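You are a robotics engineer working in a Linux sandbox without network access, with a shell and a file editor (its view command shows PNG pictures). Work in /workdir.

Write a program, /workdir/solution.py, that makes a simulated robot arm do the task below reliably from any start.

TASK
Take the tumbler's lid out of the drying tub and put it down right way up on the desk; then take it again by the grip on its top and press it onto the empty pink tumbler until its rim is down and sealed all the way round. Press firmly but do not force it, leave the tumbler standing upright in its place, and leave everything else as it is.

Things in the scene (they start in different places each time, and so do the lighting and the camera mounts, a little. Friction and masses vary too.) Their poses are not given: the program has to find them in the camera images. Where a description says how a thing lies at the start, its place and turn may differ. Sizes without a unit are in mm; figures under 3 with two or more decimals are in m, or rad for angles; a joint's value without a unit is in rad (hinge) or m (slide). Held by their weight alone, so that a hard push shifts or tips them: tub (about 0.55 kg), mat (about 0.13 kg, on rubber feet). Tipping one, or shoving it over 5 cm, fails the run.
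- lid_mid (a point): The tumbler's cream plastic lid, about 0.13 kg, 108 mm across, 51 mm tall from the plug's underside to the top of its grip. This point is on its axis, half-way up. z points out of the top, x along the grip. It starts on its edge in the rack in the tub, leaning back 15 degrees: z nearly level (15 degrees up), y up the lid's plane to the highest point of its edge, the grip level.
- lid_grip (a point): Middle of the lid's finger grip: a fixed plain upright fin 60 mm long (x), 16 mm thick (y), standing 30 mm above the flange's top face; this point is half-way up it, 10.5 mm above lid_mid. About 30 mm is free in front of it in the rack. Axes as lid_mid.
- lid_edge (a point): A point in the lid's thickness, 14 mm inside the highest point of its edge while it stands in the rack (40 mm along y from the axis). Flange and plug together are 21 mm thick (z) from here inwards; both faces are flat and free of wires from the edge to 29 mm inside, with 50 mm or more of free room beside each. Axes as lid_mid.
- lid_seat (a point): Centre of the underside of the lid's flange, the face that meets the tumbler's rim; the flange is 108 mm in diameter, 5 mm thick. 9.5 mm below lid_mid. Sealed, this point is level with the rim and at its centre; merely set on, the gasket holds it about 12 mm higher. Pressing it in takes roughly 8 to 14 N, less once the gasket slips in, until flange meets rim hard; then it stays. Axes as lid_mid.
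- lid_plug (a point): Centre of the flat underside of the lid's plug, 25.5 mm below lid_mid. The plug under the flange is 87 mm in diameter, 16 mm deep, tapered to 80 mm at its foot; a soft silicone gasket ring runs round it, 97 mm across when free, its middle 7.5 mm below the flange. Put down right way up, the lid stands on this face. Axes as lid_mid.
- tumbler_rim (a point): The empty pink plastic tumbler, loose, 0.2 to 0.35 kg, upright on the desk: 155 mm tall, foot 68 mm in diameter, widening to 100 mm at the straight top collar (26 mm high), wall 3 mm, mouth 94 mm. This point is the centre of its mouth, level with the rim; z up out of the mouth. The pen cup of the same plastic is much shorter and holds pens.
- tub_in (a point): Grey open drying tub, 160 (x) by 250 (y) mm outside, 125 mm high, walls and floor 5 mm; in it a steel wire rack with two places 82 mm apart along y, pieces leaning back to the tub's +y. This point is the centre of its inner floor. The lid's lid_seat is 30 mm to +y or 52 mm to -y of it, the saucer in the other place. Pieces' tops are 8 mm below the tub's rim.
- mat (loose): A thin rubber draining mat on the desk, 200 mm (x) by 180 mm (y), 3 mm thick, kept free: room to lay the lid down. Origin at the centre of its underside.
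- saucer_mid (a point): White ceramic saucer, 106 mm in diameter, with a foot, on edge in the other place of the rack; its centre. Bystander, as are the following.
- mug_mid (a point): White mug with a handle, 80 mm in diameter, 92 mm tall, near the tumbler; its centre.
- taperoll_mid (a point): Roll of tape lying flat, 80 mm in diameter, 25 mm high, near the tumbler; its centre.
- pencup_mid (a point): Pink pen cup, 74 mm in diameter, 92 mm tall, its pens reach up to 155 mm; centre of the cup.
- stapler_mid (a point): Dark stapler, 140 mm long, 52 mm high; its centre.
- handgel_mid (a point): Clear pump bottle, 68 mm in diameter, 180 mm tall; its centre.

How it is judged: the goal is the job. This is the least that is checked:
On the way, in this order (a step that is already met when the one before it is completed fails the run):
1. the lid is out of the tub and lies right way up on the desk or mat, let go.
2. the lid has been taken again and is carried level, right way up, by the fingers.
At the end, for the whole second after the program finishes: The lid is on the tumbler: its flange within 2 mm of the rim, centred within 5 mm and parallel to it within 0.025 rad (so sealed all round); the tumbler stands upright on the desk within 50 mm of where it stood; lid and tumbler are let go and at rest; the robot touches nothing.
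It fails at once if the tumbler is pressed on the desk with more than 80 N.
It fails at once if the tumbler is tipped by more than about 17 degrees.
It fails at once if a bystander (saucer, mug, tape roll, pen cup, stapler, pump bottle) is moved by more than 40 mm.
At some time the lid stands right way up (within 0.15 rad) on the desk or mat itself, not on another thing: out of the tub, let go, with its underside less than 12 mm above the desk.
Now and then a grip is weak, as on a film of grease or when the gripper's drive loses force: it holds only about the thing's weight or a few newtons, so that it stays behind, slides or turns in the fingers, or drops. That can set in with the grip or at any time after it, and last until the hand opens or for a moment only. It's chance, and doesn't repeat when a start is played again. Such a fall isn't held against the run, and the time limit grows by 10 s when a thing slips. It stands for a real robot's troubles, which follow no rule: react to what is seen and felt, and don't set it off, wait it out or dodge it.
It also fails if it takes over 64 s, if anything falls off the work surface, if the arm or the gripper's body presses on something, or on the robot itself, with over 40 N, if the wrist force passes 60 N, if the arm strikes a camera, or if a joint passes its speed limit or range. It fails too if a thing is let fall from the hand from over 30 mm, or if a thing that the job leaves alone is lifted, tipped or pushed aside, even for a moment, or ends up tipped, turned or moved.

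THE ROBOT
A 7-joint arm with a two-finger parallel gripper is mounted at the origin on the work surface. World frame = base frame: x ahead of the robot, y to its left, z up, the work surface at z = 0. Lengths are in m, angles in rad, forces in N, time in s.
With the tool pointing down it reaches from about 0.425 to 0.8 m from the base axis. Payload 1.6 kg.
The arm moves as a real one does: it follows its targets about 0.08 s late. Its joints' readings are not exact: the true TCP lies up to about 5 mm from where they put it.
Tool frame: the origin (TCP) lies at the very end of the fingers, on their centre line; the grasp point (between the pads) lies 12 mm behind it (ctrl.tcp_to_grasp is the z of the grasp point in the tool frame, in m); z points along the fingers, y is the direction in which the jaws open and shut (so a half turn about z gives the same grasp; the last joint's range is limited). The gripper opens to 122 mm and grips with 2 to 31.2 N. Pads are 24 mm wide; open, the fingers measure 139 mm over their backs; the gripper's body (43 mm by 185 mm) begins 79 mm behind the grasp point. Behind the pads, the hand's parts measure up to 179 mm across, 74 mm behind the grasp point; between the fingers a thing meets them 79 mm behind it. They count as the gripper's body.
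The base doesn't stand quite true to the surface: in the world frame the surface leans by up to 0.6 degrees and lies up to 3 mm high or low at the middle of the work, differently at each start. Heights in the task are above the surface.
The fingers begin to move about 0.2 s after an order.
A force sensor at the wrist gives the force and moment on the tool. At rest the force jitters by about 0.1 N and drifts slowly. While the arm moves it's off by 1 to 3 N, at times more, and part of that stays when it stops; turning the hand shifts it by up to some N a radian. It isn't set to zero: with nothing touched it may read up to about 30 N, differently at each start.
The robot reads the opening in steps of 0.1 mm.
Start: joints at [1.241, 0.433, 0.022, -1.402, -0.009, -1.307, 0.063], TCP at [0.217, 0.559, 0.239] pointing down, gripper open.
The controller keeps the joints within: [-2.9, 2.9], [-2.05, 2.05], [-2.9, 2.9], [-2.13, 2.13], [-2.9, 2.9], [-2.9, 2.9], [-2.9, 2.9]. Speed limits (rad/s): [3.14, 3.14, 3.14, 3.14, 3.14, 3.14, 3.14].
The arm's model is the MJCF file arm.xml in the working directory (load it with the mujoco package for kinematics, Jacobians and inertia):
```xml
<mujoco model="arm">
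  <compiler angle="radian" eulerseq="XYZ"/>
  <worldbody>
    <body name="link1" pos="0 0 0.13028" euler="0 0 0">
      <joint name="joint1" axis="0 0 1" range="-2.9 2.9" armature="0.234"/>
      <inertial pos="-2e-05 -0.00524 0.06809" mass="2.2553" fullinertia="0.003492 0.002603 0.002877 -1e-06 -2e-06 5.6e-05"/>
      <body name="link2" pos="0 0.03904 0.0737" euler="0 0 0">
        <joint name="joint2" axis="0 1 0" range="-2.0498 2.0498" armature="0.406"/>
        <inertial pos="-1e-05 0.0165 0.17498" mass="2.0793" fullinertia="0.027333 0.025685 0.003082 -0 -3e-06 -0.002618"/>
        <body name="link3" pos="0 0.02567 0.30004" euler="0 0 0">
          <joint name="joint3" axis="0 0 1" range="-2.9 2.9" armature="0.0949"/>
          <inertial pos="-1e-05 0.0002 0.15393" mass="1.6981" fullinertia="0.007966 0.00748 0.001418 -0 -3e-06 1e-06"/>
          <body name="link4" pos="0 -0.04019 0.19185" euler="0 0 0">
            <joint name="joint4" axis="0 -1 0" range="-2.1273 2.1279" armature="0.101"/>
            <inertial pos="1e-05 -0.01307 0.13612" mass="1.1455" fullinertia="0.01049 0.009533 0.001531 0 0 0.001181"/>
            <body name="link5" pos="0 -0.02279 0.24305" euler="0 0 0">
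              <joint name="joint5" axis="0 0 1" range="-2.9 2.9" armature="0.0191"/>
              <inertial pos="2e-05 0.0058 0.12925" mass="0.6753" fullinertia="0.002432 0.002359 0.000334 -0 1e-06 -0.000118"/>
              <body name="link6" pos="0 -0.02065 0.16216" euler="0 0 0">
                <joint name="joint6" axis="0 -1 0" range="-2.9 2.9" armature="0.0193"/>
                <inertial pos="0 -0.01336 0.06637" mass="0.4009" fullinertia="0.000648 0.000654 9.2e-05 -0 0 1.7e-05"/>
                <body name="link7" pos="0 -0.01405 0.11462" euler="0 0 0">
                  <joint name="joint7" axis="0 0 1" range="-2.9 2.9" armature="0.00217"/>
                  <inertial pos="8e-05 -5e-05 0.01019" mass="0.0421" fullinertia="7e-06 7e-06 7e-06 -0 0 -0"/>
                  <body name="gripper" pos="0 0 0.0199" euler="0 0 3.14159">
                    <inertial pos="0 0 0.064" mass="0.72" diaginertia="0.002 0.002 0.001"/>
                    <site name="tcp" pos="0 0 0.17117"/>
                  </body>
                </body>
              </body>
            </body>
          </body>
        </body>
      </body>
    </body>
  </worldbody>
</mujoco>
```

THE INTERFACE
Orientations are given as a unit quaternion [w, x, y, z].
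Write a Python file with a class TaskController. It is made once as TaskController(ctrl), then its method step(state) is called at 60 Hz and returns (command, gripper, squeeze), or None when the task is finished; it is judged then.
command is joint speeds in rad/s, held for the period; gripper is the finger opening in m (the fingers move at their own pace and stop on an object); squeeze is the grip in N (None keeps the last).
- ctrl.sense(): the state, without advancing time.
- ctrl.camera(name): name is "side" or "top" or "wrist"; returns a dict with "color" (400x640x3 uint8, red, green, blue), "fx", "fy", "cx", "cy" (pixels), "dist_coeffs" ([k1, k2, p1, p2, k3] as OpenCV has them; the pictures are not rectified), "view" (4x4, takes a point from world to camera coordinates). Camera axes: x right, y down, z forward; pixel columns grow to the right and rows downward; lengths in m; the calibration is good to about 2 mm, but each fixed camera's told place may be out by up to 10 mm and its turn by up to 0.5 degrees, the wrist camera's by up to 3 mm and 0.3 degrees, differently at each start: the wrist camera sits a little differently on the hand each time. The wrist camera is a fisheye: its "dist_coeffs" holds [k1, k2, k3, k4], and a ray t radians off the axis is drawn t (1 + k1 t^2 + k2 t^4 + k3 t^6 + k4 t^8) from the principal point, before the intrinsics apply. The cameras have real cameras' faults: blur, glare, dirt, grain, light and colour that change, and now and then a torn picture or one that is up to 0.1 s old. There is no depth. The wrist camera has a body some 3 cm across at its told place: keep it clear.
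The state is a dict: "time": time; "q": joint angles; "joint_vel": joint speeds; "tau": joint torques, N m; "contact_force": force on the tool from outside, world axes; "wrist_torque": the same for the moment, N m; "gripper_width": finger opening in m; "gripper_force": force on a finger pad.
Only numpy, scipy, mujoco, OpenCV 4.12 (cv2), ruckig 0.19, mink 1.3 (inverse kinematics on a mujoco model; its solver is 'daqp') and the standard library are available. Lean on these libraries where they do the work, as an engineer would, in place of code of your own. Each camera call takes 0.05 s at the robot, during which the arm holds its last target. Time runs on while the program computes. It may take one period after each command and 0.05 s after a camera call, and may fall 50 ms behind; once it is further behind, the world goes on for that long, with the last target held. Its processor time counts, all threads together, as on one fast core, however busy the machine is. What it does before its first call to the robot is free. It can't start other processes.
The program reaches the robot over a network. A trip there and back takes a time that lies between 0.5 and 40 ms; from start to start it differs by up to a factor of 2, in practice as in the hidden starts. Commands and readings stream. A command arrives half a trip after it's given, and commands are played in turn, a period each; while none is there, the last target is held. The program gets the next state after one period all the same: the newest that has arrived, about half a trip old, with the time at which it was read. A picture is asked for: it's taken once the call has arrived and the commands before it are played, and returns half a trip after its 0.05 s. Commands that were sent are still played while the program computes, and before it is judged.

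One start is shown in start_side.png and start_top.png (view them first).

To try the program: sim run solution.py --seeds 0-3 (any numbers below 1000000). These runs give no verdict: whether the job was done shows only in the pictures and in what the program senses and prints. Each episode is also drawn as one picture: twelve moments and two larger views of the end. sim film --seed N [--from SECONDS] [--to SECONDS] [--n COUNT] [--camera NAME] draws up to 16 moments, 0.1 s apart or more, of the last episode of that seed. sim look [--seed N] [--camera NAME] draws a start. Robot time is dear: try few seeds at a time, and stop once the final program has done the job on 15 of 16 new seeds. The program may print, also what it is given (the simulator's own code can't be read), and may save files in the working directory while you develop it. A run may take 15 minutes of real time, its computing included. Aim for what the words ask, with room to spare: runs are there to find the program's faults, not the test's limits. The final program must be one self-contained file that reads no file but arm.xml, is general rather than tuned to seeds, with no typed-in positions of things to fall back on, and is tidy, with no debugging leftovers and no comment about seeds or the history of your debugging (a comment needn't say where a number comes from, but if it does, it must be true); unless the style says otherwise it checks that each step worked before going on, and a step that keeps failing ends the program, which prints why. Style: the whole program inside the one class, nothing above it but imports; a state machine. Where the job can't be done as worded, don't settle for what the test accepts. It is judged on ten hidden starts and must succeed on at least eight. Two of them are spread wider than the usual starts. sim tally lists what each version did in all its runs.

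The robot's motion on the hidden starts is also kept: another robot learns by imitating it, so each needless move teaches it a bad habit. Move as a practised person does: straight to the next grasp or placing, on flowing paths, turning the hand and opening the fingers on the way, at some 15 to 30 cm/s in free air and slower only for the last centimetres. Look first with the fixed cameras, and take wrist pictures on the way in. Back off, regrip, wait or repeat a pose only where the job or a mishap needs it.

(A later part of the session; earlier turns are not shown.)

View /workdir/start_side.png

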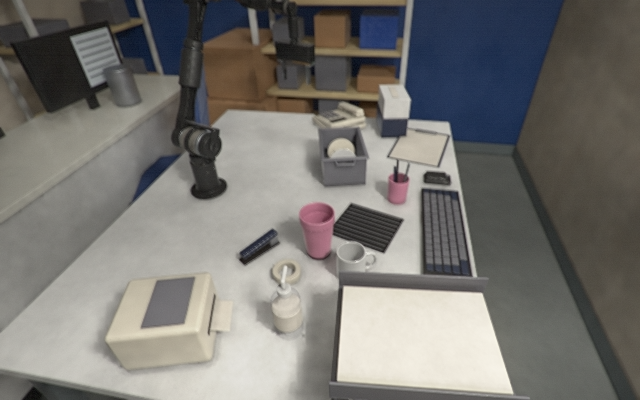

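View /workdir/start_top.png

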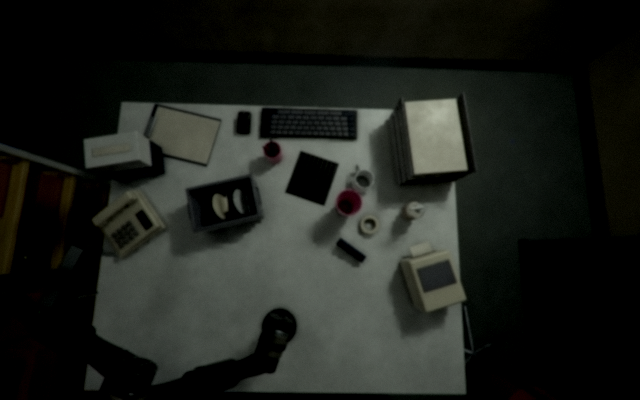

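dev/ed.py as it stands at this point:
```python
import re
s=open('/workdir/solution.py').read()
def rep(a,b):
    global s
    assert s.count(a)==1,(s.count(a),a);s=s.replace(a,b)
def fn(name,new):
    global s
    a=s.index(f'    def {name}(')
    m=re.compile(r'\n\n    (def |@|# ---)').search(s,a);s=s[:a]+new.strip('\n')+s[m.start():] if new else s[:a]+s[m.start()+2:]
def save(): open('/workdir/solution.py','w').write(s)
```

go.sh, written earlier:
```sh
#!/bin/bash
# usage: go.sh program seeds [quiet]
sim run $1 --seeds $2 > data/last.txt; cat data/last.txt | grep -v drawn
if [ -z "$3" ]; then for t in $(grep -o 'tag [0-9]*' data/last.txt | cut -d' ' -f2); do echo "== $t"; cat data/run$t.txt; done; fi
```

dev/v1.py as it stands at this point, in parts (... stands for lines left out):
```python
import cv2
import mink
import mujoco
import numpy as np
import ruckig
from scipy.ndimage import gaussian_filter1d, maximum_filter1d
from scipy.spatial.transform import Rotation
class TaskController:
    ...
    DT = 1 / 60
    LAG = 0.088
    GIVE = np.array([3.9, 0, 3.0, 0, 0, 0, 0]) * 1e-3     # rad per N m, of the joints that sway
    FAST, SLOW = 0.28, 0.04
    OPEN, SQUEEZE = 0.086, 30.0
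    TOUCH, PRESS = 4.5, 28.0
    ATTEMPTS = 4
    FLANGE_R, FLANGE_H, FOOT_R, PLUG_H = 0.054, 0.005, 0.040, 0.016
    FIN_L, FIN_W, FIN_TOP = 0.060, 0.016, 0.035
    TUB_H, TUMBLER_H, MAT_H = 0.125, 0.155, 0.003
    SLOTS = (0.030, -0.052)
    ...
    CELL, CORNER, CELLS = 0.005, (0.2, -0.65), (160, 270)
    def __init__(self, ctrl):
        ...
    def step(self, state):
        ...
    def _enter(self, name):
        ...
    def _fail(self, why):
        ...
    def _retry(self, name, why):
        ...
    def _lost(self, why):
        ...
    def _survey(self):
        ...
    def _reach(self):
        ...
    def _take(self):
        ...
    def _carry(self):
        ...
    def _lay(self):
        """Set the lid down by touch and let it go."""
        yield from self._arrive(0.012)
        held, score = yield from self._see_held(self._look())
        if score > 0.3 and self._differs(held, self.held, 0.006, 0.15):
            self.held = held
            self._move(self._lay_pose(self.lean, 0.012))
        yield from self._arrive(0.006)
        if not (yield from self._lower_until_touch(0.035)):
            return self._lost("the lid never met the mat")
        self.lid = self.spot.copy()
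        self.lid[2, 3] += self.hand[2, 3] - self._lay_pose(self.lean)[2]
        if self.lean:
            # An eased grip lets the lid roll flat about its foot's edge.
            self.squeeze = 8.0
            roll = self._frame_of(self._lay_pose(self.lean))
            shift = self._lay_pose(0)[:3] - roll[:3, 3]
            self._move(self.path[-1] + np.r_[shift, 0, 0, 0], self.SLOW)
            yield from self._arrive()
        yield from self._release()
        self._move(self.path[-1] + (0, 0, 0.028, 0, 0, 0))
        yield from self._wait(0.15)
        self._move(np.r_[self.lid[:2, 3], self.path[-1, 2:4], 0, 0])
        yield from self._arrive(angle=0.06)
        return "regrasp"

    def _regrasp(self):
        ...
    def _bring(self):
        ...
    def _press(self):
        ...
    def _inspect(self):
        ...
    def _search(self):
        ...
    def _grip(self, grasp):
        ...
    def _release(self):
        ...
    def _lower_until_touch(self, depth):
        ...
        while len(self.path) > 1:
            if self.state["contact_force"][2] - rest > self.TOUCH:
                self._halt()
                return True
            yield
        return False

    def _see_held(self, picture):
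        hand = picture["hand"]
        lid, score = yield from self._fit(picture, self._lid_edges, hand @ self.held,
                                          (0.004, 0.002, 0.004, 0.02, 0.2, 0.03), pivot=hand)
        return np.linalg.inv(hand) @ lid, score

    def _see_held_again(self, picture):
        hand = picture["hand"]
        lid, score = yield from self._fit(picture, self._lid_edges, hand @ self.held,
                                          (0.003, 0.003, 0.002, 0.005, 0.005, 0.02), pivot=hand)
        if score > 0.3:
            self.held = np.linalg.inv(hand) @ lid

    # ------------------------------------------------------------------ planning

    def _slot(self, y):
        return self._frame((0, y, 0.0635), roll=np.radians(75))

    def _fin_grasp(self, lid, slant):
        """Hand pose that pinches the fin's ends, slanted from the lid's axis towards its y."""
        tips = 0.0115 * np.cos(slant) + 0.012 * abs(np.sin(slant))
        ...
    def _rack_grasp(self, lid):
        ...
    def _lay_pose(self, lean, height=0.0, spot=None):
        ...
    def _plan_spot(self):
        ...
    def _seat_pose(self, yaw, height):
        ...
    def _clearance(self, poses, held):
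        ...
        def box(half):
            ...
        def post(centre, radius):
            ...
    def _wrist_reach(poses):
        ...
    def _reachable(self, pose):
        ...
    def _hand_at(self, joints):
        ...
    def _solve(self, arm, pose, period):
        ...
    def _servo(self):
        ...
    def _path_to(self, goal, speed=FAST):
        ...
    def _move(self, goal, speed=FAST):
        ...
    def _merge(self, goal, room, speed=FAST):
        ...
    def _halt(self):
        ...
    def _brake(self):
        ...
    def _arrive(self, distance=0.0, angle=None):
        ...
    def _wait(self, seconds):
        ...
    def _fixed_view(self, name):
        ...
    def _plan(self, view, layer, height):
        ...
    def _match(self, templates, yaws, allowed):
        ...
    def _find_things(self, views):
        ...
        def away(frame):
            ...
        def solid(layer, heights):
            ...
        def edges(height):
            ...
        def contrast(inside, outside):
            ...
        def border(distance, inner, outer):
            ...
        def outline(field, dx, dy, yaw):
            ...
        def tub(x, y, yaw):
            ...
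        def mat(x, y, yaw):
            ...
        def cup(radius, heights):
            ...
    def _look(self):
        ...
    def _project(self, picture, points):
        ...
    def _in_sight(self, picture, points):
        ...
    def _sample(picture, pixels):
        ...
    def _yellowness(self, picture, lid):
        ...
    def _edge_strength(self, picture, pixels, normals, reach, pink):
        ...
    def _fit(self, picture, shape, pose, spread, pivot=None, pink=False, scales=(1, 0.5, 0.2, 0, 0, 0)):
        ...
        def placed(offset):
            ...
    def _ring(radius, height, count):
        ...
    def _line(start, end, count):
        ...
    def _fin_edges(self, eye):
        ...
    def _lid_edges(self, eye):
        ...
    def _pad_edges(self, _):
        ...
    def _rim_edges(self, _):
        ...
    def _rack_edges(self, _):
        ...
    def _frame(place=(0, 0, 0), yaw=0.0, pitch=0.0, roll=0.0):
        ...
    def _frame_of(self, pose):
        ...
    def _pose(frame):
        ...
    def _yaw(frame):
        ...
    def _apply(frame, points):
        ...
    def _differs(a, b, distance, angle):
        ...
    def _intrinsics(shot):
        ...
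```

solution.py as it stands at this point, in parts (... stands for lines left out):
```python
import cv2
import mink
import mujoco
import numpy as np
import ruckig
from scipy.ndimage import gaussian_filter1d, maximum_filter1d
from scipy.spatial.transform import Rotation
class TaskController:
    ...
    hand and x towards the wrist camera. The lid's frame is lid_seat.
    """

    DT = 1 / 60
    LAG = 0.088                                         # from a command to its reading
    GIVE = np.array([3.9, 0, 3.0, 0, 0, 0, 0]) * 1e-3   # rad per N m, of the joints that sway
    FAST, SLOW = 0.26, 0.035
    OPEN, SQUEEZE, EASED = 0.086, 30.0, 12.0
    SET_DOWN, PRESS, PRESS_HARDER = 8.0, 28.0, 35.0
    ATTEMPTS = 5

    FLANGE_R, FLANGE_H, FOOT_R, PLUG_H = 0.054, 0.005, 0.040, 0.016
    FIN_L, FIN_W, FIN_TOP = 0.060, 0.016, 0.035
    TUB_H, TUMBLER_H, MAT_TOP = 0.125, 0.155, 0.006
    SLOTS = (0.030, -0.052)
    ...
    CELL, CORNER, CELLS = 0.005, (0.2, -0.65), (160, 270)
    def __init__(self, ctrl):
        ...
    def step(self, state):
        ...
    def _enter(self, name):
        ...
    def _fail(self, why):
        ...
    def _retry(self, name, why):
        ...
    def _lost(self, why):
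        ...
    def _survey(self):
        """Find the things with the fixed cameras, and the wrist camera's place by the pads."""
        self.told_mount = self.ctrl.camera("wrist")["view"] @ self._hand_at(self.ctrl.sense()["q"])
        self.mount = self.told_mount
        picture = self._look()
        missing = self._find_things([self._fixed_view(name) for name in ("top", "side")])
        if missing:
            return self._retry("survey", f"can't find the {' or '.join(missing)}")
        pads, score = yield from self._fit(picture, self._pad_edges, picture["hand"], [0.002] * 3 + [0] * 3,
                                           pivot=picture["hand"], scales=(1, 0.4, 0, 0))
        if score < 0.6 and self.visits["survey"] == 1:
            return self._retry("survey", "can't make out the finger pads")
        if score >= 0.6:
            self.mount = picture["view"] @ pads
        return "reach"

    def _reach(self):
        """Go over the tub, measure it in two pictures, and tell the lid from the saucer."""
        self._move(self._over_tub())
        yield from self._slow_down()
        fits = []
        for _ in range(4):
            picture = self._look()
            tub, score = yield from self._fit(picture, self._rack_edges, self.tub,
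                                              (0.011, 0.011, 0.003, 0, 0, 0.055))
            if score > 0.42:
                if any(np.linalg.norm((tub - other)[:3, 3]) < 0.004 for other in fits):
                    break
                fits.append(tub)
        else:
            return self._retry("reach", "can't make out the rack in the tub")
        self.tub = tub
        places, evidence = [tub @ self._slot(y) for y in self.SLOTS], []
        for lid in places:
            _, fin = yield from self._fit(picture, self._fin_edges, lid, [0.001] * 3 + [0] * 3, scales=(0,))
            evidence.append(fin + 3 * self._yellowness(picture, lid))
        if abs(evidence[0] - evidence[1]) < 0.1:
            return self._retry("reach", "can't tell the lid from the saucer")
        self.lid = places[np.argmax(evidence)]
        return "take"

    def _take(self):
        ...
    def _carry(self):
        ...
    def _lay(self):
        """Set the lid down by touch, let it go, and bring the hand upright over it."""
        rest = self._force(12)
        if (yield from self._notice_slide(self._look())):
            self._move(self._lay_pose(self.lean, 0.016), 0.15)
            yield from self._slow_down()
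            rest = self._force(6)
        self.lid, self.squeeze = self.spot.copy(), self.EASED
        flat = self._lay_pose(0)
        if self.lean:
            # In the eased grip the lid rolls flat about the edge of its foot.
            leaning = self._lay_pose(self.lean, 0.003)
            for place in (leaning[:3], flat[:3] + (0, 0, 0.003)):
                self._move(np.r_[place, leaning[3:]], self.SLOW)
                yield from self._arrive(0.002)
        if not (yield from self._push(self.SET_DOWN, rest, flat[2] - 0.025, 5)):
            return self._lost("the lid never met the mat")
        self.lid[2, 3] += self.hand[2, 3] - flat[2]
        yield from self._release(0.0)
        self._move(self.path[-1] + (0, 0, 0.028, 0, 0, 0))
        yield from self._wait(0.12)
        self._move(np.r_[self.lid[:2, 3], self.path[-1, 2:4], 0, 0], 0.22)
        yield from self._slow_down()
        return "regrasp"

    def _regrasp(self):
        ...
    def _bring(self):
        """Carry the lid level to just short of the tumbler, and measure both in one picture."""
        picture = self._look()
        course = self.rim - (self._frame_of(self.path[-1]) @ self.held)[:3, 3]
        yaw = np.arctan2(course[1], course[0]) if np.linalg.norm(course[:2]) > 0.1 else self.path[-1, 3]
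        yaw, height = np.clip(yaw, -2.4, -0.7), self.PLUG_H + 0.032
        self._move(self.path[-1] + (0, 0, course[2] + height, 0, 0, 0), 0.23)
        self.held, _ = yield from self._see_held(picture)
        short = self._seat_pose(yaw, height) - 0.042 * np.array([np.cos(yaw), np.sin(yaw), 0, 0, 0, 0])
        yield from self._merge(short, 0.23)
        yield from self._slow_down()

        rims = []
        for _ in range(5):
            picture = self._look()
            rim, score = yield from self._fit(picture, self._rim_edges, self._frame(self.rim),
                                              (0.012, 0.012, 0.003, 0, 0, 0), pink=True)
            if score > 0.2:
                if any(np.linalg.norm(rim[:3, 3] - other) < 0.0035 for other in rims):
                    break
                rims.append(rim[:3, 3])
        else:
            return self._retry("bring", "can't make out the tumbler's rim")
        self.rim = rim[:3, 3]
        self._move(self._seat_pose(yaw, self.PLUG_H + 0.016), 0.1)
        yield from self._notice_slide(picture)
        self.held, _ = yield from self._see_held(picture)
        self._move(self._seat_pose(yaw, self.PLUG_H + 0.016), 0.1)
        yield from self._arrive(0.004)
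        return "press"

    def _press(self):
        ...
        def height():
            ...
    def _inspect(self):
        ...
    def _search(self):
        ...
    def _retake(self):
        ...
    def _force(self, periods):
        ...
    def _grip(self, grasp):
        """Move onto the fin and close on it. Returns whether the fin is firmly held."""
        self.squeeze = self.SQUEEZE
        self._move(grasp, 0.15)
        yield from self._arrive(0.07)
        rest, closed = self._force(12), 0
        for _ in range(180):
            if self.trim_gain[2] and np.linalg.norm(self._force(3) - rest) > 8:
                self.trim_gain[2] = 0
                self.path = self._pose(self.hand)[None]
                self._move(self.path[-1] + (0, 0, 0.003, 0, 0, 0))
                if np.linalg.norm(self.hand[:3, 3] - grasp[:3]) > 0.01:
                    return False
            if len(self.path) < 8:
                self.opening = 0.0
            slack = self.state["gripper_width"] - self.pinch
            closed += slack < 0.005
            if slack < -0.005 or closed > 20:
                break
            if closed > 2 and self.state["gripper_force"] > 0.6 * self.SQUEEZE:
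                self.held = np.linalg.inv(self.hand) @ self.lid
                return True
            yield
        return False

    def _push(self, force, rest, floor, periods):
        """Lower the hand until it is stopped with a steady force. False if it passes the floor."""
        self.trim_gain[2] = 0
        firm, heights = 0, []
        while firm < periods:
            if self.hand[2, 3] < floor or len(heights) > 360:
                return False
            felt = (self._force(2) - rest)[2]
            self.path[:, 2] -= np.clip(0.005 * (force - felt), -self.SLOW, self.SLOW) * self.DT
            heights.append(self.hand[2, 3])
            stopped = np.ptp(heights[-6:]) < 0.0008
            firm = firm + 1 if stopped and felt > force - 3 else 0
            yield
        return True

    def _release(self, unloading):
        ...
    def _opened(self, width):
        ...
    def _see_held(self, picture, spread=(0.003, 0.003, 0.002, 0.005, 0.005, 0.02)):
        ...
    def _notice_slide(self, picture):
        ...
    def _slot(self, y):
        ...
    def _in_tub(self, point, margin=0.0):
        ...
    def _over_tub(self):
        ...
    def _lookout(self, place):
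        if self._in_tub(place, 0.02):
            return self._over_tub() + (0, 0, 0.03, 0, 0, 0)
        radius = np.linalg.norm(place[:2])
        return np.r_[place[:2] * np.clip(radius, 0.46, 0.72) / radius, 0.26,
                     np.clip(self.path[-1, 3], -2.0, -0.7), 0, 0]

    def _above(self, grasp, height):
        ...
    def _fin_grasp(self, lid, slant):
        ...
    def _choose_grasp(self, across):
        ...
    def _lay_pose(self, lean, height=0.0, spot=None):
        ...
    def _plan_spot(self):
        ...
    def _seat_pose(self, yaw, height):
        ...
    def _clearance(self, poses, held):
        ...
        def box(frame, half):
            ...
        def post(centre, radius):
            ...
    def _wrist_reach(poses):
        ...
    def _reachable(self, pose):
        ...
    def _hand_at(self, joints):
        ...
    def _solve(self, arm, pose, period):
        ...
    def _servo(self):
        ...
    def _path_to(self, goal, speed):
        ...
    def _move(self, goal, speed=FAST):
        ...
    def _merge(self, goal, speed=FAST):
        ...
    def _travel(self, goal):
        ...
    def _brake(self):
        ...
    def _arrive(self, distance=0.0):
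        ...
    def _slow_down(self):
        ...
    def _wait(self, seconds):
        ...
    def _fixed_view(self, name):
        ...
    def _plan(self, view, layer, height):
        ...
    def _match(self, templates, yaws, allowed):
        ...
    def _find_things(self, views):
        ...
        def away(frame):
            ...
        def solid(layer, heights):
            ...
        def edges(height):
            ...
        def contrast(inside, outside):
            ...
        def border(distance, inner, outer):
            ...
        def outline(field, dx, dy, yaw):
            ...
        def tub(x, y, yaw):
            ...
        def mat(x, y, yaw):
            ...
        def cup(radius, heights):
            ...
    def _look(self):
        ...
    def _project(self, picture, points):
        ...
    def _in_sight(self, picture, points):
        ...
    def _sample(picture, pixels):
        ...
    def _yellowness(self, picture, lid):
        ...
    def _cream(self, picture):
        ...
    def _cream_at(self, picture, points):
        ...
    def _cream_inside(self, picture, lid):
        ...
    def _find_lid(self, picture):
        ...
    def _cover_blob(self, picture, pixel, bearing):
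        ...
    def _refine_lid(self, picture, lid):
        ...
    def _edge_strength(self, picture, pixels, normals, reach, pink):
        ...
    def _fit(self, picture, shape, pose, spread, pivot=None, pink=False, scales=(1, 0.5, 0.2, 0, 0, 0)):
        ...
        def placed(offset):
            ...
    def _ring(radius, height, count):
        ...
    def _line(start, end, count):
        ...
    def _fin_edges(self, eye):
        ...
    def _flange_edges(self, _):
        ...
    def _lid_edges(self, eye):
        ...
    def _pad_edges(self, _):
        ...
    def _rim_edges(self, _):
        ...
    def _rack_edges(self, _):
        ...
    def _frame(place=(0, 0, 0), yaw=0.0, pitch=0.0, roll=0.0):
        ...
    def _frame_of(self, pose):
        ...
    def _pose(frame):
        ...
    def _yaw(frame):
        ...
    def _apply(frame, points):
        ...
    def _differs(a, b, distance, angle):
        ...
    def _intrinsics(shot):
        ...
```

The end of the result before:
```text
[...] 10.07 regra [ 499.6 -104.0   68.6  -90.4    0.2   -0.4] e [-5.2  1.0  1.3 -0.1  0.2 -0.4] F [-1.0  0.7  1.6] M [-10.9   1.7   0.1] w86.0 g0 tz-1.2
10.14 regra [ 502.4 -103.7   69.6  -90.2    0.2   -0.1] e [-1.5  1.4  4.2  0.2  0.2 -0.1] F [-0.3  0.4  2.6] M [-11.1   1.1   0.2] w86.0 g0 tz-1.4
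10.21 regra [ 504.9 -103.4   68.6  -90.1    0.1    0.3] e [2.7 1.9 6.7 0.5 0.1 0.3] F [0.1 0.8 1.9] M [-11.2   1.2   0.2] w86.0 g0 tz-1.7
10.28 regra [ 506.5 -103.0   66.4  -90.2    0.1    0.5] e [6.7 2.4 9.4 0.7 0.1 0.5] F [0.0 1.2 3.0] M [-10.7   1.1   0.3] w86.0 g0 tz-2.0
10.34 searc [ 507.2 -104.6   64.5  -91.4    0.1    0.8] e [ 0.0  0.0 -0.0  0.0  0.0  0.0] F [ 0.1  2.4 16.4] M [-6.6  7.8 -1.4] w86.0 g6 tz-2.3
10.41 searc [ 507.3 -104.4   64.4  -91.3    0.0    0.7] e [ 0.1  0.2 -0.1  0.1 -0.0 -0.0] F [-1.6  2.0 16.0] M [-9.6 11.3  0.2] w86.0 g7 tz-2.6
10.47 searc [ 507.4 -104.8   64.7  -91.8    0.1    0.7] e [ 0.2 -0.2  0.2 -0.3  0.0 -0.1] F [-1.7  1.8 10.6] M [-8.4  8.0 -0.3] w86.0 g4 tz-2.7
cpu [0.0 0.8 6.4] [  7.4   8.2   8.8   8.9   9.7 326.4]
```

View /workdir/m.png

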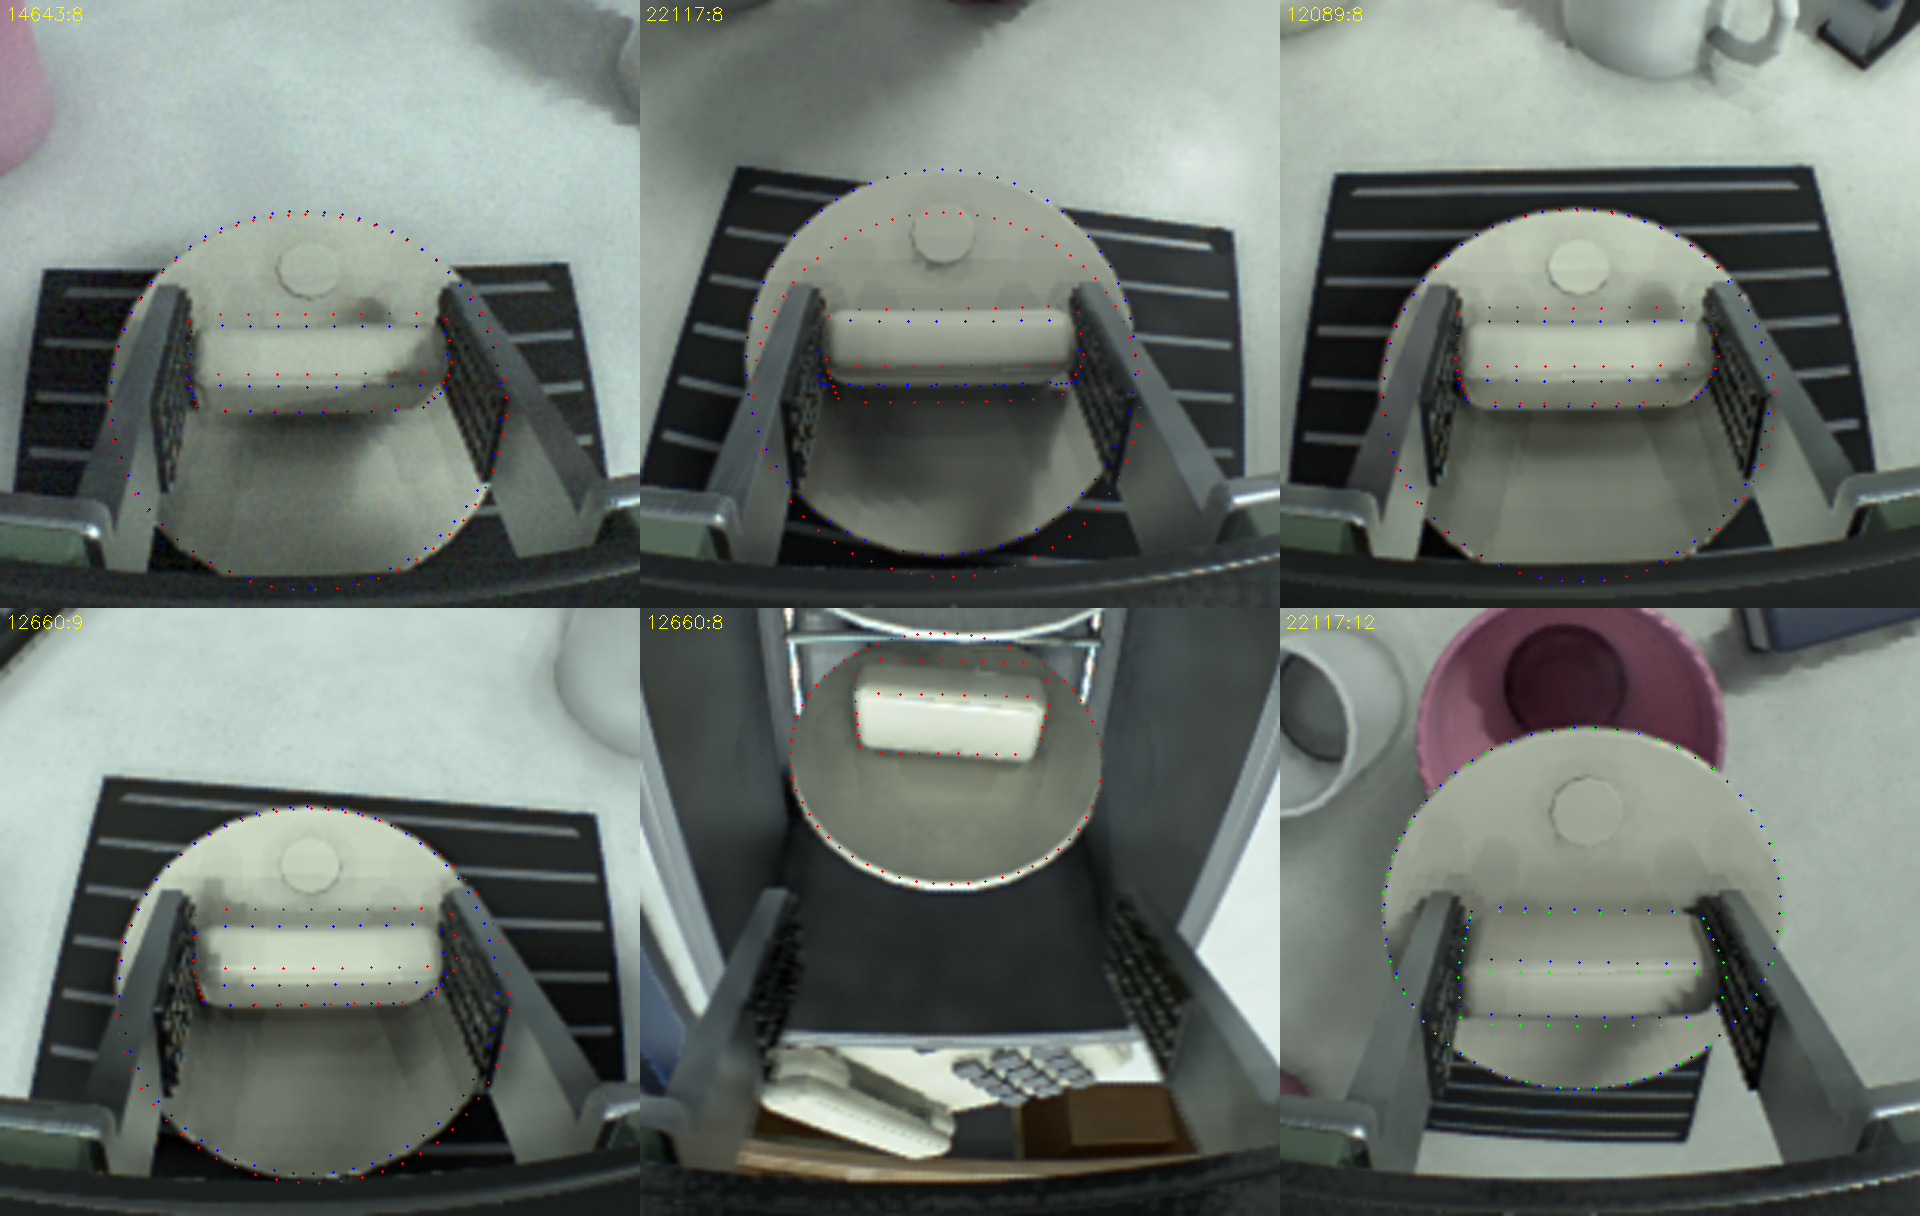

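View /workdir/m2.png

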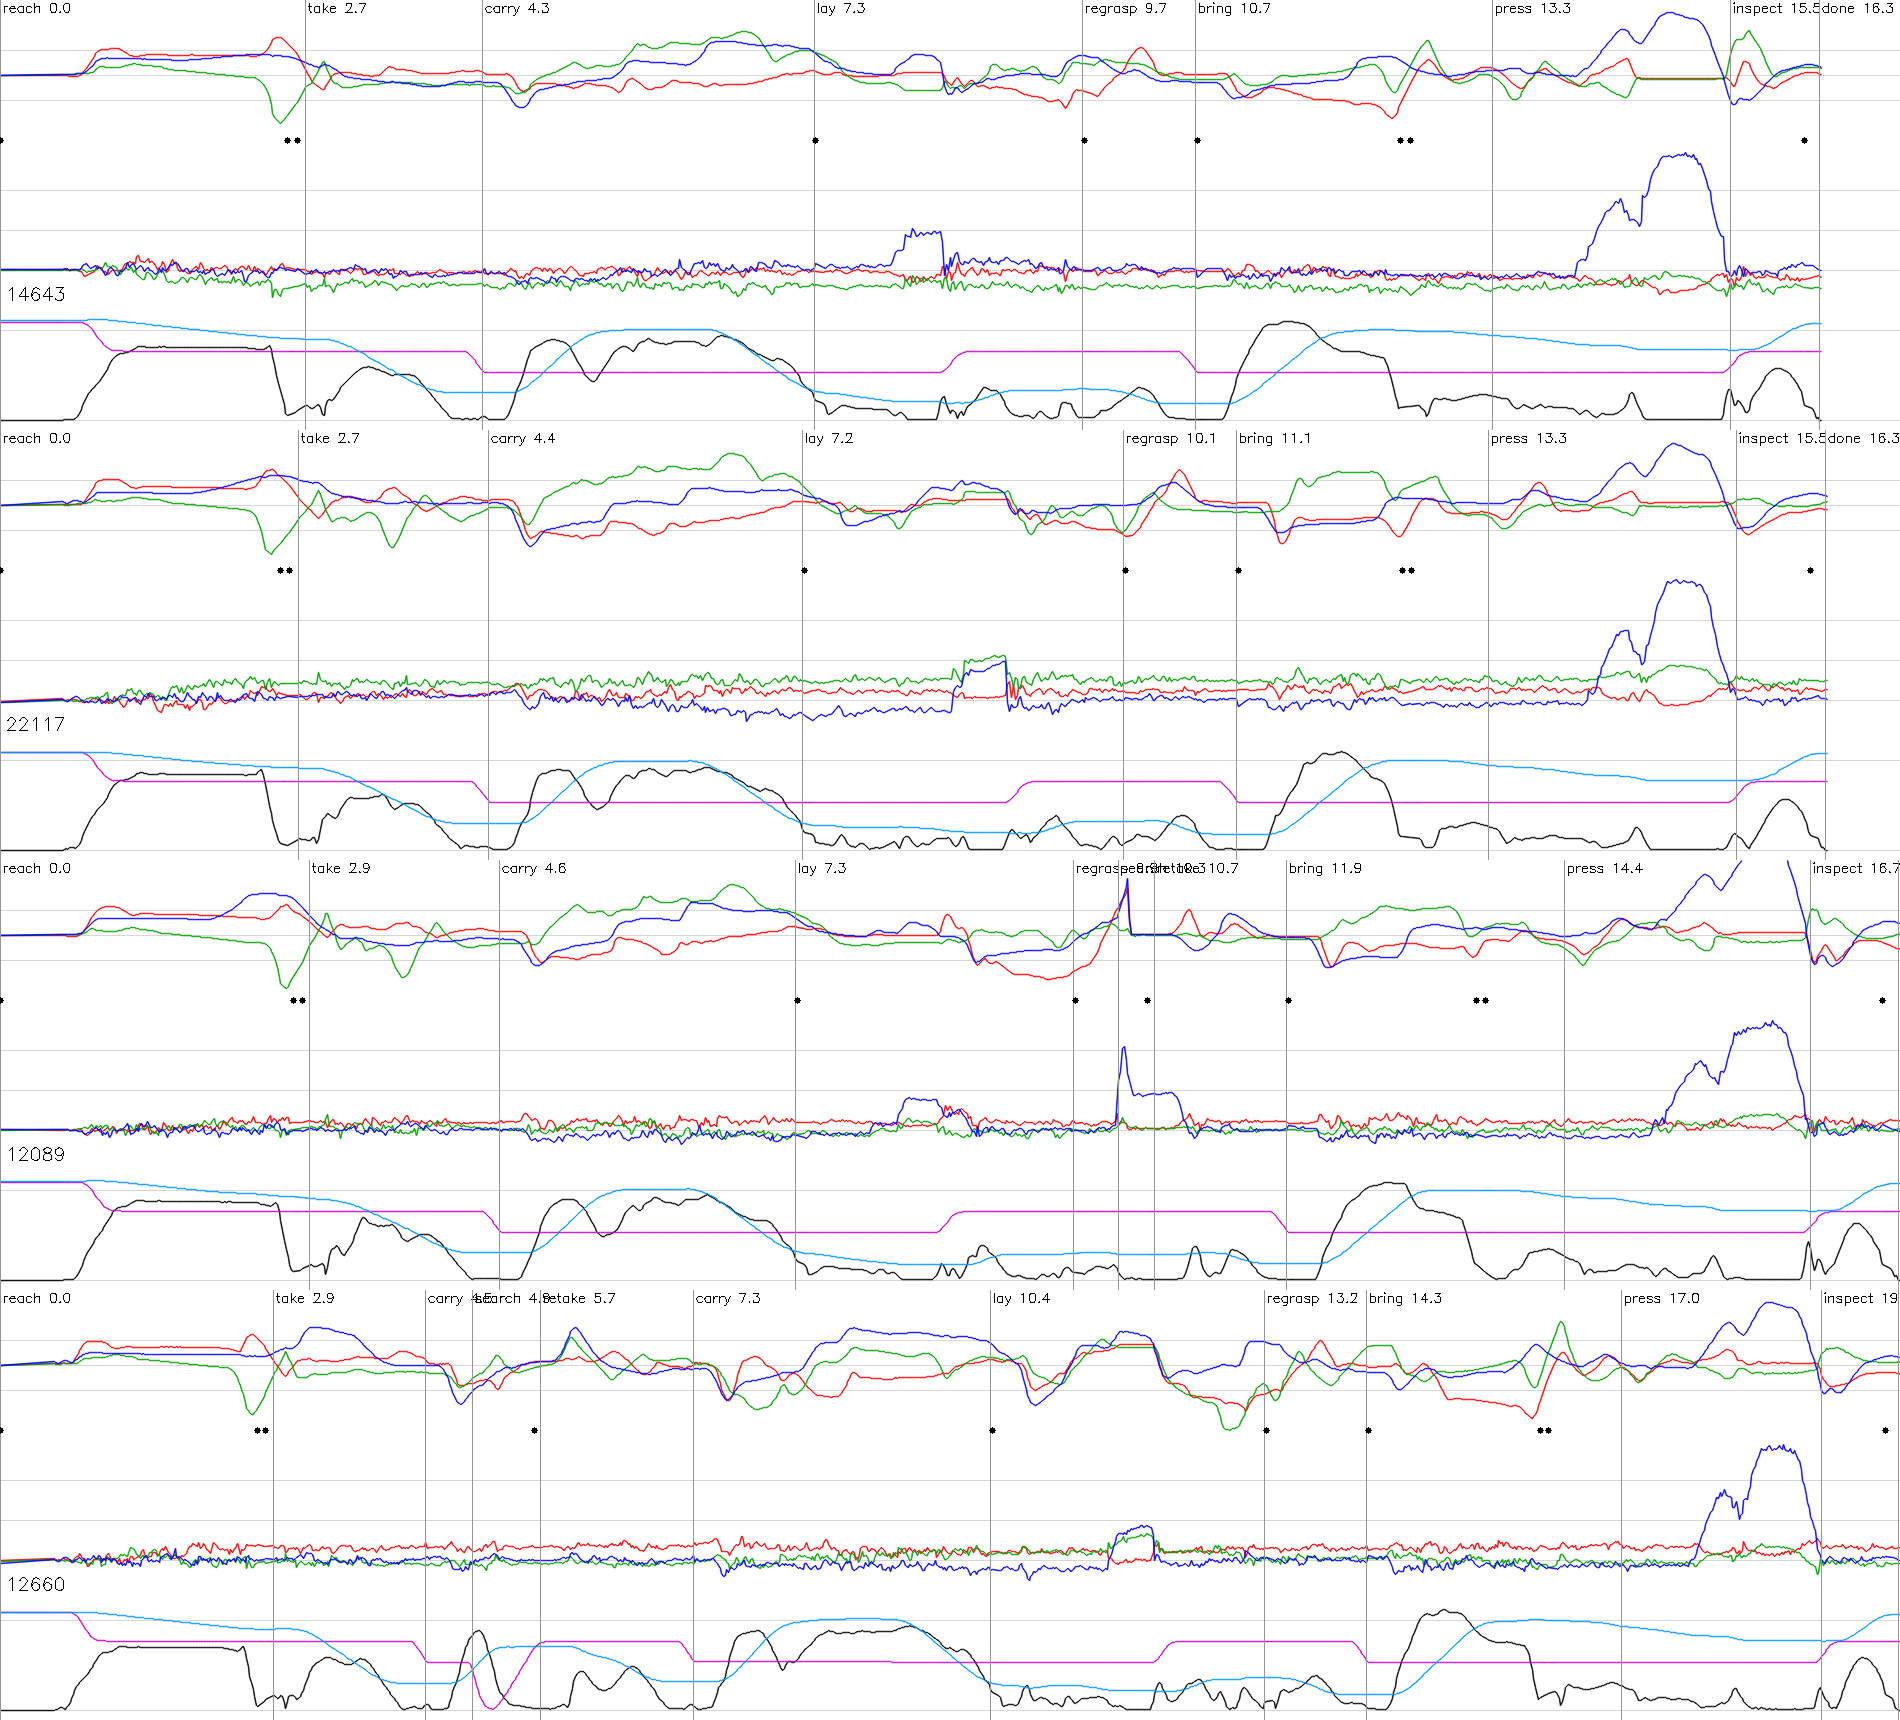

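```bash
cd /workdir; python - <<'E'
import sys;sys.path.insert(0,'dev')
import ed
from ed import *
fn('_notice_slide','')
fn('_see_held','''
    def _see_held(self, picture):
        """Measure the lid's pose in the hand. Returns whether it has clearly slid or turned there."""
        hand, fits = picture["hand"], []
        for spread in ((0.003, 0.003, 0.002, 0.005, 0.005, 0.02), (0.005, 0.002, 0.006, 0.01, 0.3, 0.04)):
            lid, score = yield from self._fit(picture, self._lid_edges, hand @ self.held, spread, pivot=hand)
            fits.append((np.linalg.inv(hand) @ lid, score))
        (near, near_score), (far, far_score) = fits
        if far_score > max(near_score + 0.06, 0.3) and self._differs(far, near, 0.01, 0.15):
            print(f"{self.state['time']:.1f} s: the lid has moved in the fingers")
            self.held = far
            return True
        if near_score > 0.25:
            self.held = near
        return False
''')
rep('''        picture = self._look()
        course =''','''        course =''')
rep('''        self.held, _ = yield from self._see_held(picture)
        short''','''        short''')
rep('''        yield from self._notice_slide(picture)
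        self.held, _ = yield from self._see_held(picture)
''','''        yield from self._see_held(picture)
''')
rep('self._notice_slide(self._look())','self._see_held(self._look())')
rep('''        self.lid, self.squeeze = self.spot.copy(), self.EASED
        flat = self._lay_pose(0)
''','''        self.lid, flat = self.spot.copy(), self._lay_pose(0)
''')
rep('''            leaning = self._lay_pose(self.lean, 0.003)
''','''            self.squeeze, leaning = self.EASED, self._lay_pose(self.lean, 0.003)
''')
rep('SET_DOWN, PRESS, PRESS_HARDER = 8.0,','SET_DOWN, PRESS, PRESS_HARDER = 7.0,')
rep('felt > force - 3','felt > force - 2.5')
fn('_release','''
    def _release(self, delay):
        """Take the load off the hand, and after a delay open the fingers."""
        self._move(np.r_[self.path[-1, :2], self.hand[2, 3] + 0.004, self.path[-1, 3:]])
        yield from self._wait(delay)
        self.held, self.opening = None, self.WIDE
        yield from self._opened(self.pinch + 0.006)
        self.trim_gain[2] = 1
''')
rep('OPEN, SQUEEZE, EASED = 0.086, 30.0, 12.0','OPEN, WIDE = 0.086, 0.098\n    SQUEEZE, EASED = 30.0, 12.0')
rep('self._release(0.0)','self._release(0.03)')
rep('(0, 0, 0.028, 0, 0, 0)','(0, 0, 0.03, 0, 0, 0)')
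rep('''            if len(self.path) < 8:
                self.opening = 0.0''','''            if len(self.path) < 11:
                self.opening = 0.0''')
save()
E
cat > dev/drop.py <<'E'
import sys,os,importlib.util
spec=importlib.util.spec_from_file_location('rec','/workdir/dev/rec.py');rec=importlib.util.module_from_spec(spec);spec.loader.exec_module(rec)
class TaskController(rec.TaskController):
    def __init__(s,c):
        super().__init__(c);s.t_in=None;s.phase=0;s.job=None
        for f in sorted(os.listdir('data/jobs')):
            try: os.remove('data/jobs/'+f);s.job=f.split('_');break
            except OSError: pass
        print('job',s.job)
    def tamper(s,r):
        if s.name==s.job[1] and s.t_in is None: s.t_in=s.state['time']
        if s.phase==0 and s.t_in is not None and s.state['time']>s.t_in+float(s.job[2])-.2: s.phase=1;s.t_open=s.state['time']
        if s.phase==1:
            if s.state['time']>s.t_open+.25: s.phase=2;s.say('dropped at',s._pose(s.hand)*[1e3,1e3,1e3,57.3,57.3,57.3])
            return r[0],.066,r[2]
        return r
E
mkdir -p data/jobs; cd data/jobs; touch 1_carry_0.7 2_carry_1.0 3_carry_1.5 4_carry_2.0 5_carry_2.4 6_bring_0.7 7_bring_1.1 8_bring_1.6; cd ../..; dev/go.sh dev/drop.py 20-27 q
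```

```text
seed 20: ran (9.23 s, 0.24 s of it while the program computed)
  peaks (forces smoothed over 0.04 s; joint_speed as a share of its limit): {'wrist_N': 1.95, 'joint_speed': 0.35}
  printed:
    job ['1', 'carry', '0.7']
    5.5 s: the lid slipped from the fingers
    Stopped: the lid has fallen where its grip is out of reach.
    tag 20039 t 7.9333
seed 21: ran (19.66 s, 0.25 s of it while the program computed)
  peaks (forces smoothed over 0.04 s; joint_speed as a share of its limit): {'wrist_N': 28.85, 'joint_speed': 0.42}
  printed:
    job ['4', 'carry', '2.0']
    7.3 s: the lid slipped from the fingers
    Done: the lid is sealed.
    tag 22243 t 18.3583
seed 22: ran (18.1 s, 0.24 s of it while the program computed)
  peaks (forces smoothed over 0.04 s; joint_speed as a share of its limit): {'wrist_N': 7.5, 'joint_speed': 0.46}
  printed:
    job ['3', 'carry', '1.5']
    6.2 s: the lid slipped from the fingers
    13.2 s: the grip on the fin failed
    Stopped: the lid has fallen where its grip is out of reach.
    tag 14226 t 16.8
seed 23: ran (15.21 s, 0.25 s of it while the program computed)
  peaks (forces smoothed over 0.04 s; joint_speed as a share of its limit): {'wrist_N': 3.61, 'joint_speed': 0.41}
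  printed:
    job ['2', 'carry', '1.0']
    6.1 s: the lid slipped from the fingers
    11.1 s: the lid isn't where it seemed to be
    Stopped: the lid has fallen where its grip is out of reach.
    tag 16462 t 13.9083
seed 24: ran (43.38 s, 0.31 s of it while the program computed)
  peaks (forces smoothed over 0.04 s; joint_speed as a share of its limit): {'wrist_N': 24.65, 'joint_speed': 0.63}
  printed:
    job ['5', 'carry', '2.4']
    7.7 s: the lid slipped from the fingers
    17.9 s: the lid isn't where it seemed to be
    23.0 s: the lid isn't where it seemed to be
    28.4 s: the lid isn't where it seemed to be
    32.9 s: the grip on the fin failed
    42.0 s: the lid isn't where it seemed to be
    Stopped: too many attempts; last, the lid isn't where it seemed to be.
    tag 15419 t 42.0167
seed 25: ran (16.34 s, 0.27 s of it while the program computed)
  peaks (forces smoothed over 0.04 s; joint_speed as a share of its limit): {'wrist_N': 8.14, 'joint_speed': 0.68}
  printed:
    job ['6', 'bring', '0.7']
    12.6 s: the lid slipped from the fingers
    Stopped: the lid has fallen where its grip is out of reach.
    tag 11608 t 14.9917
seed 26: ran (25.37 s, 0.27 s of it while the program computed)
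  peaks (forces smoothed over 0.04 s; joint_speed as a share of its limit): {'wrist_N': 28.69, 'joint_speed': 0.66}
  printed:
    job ['7', 'bring', '1.1']
    7.7 s: the lid has moved in the fingers
    13.3 s: the lid slipped from the fingers
    Done: the lid is sealed.
    tag 10981 t 24.075
seed 27: ran (23.01 s, 0.27 s of it while the program computed)
  peaks (forces smoothed over 0.04 s; joint_speed as a share of its limit): {'wrist_N': 27.03, 'joint_speed': 0.62}
  printed:
    job ['8', 'bring', '1.6']
    13.4 s: the lid slipped from the fingers
    Done: the lid is sealed.
    tag 16989 t 21.7083
8 run
```

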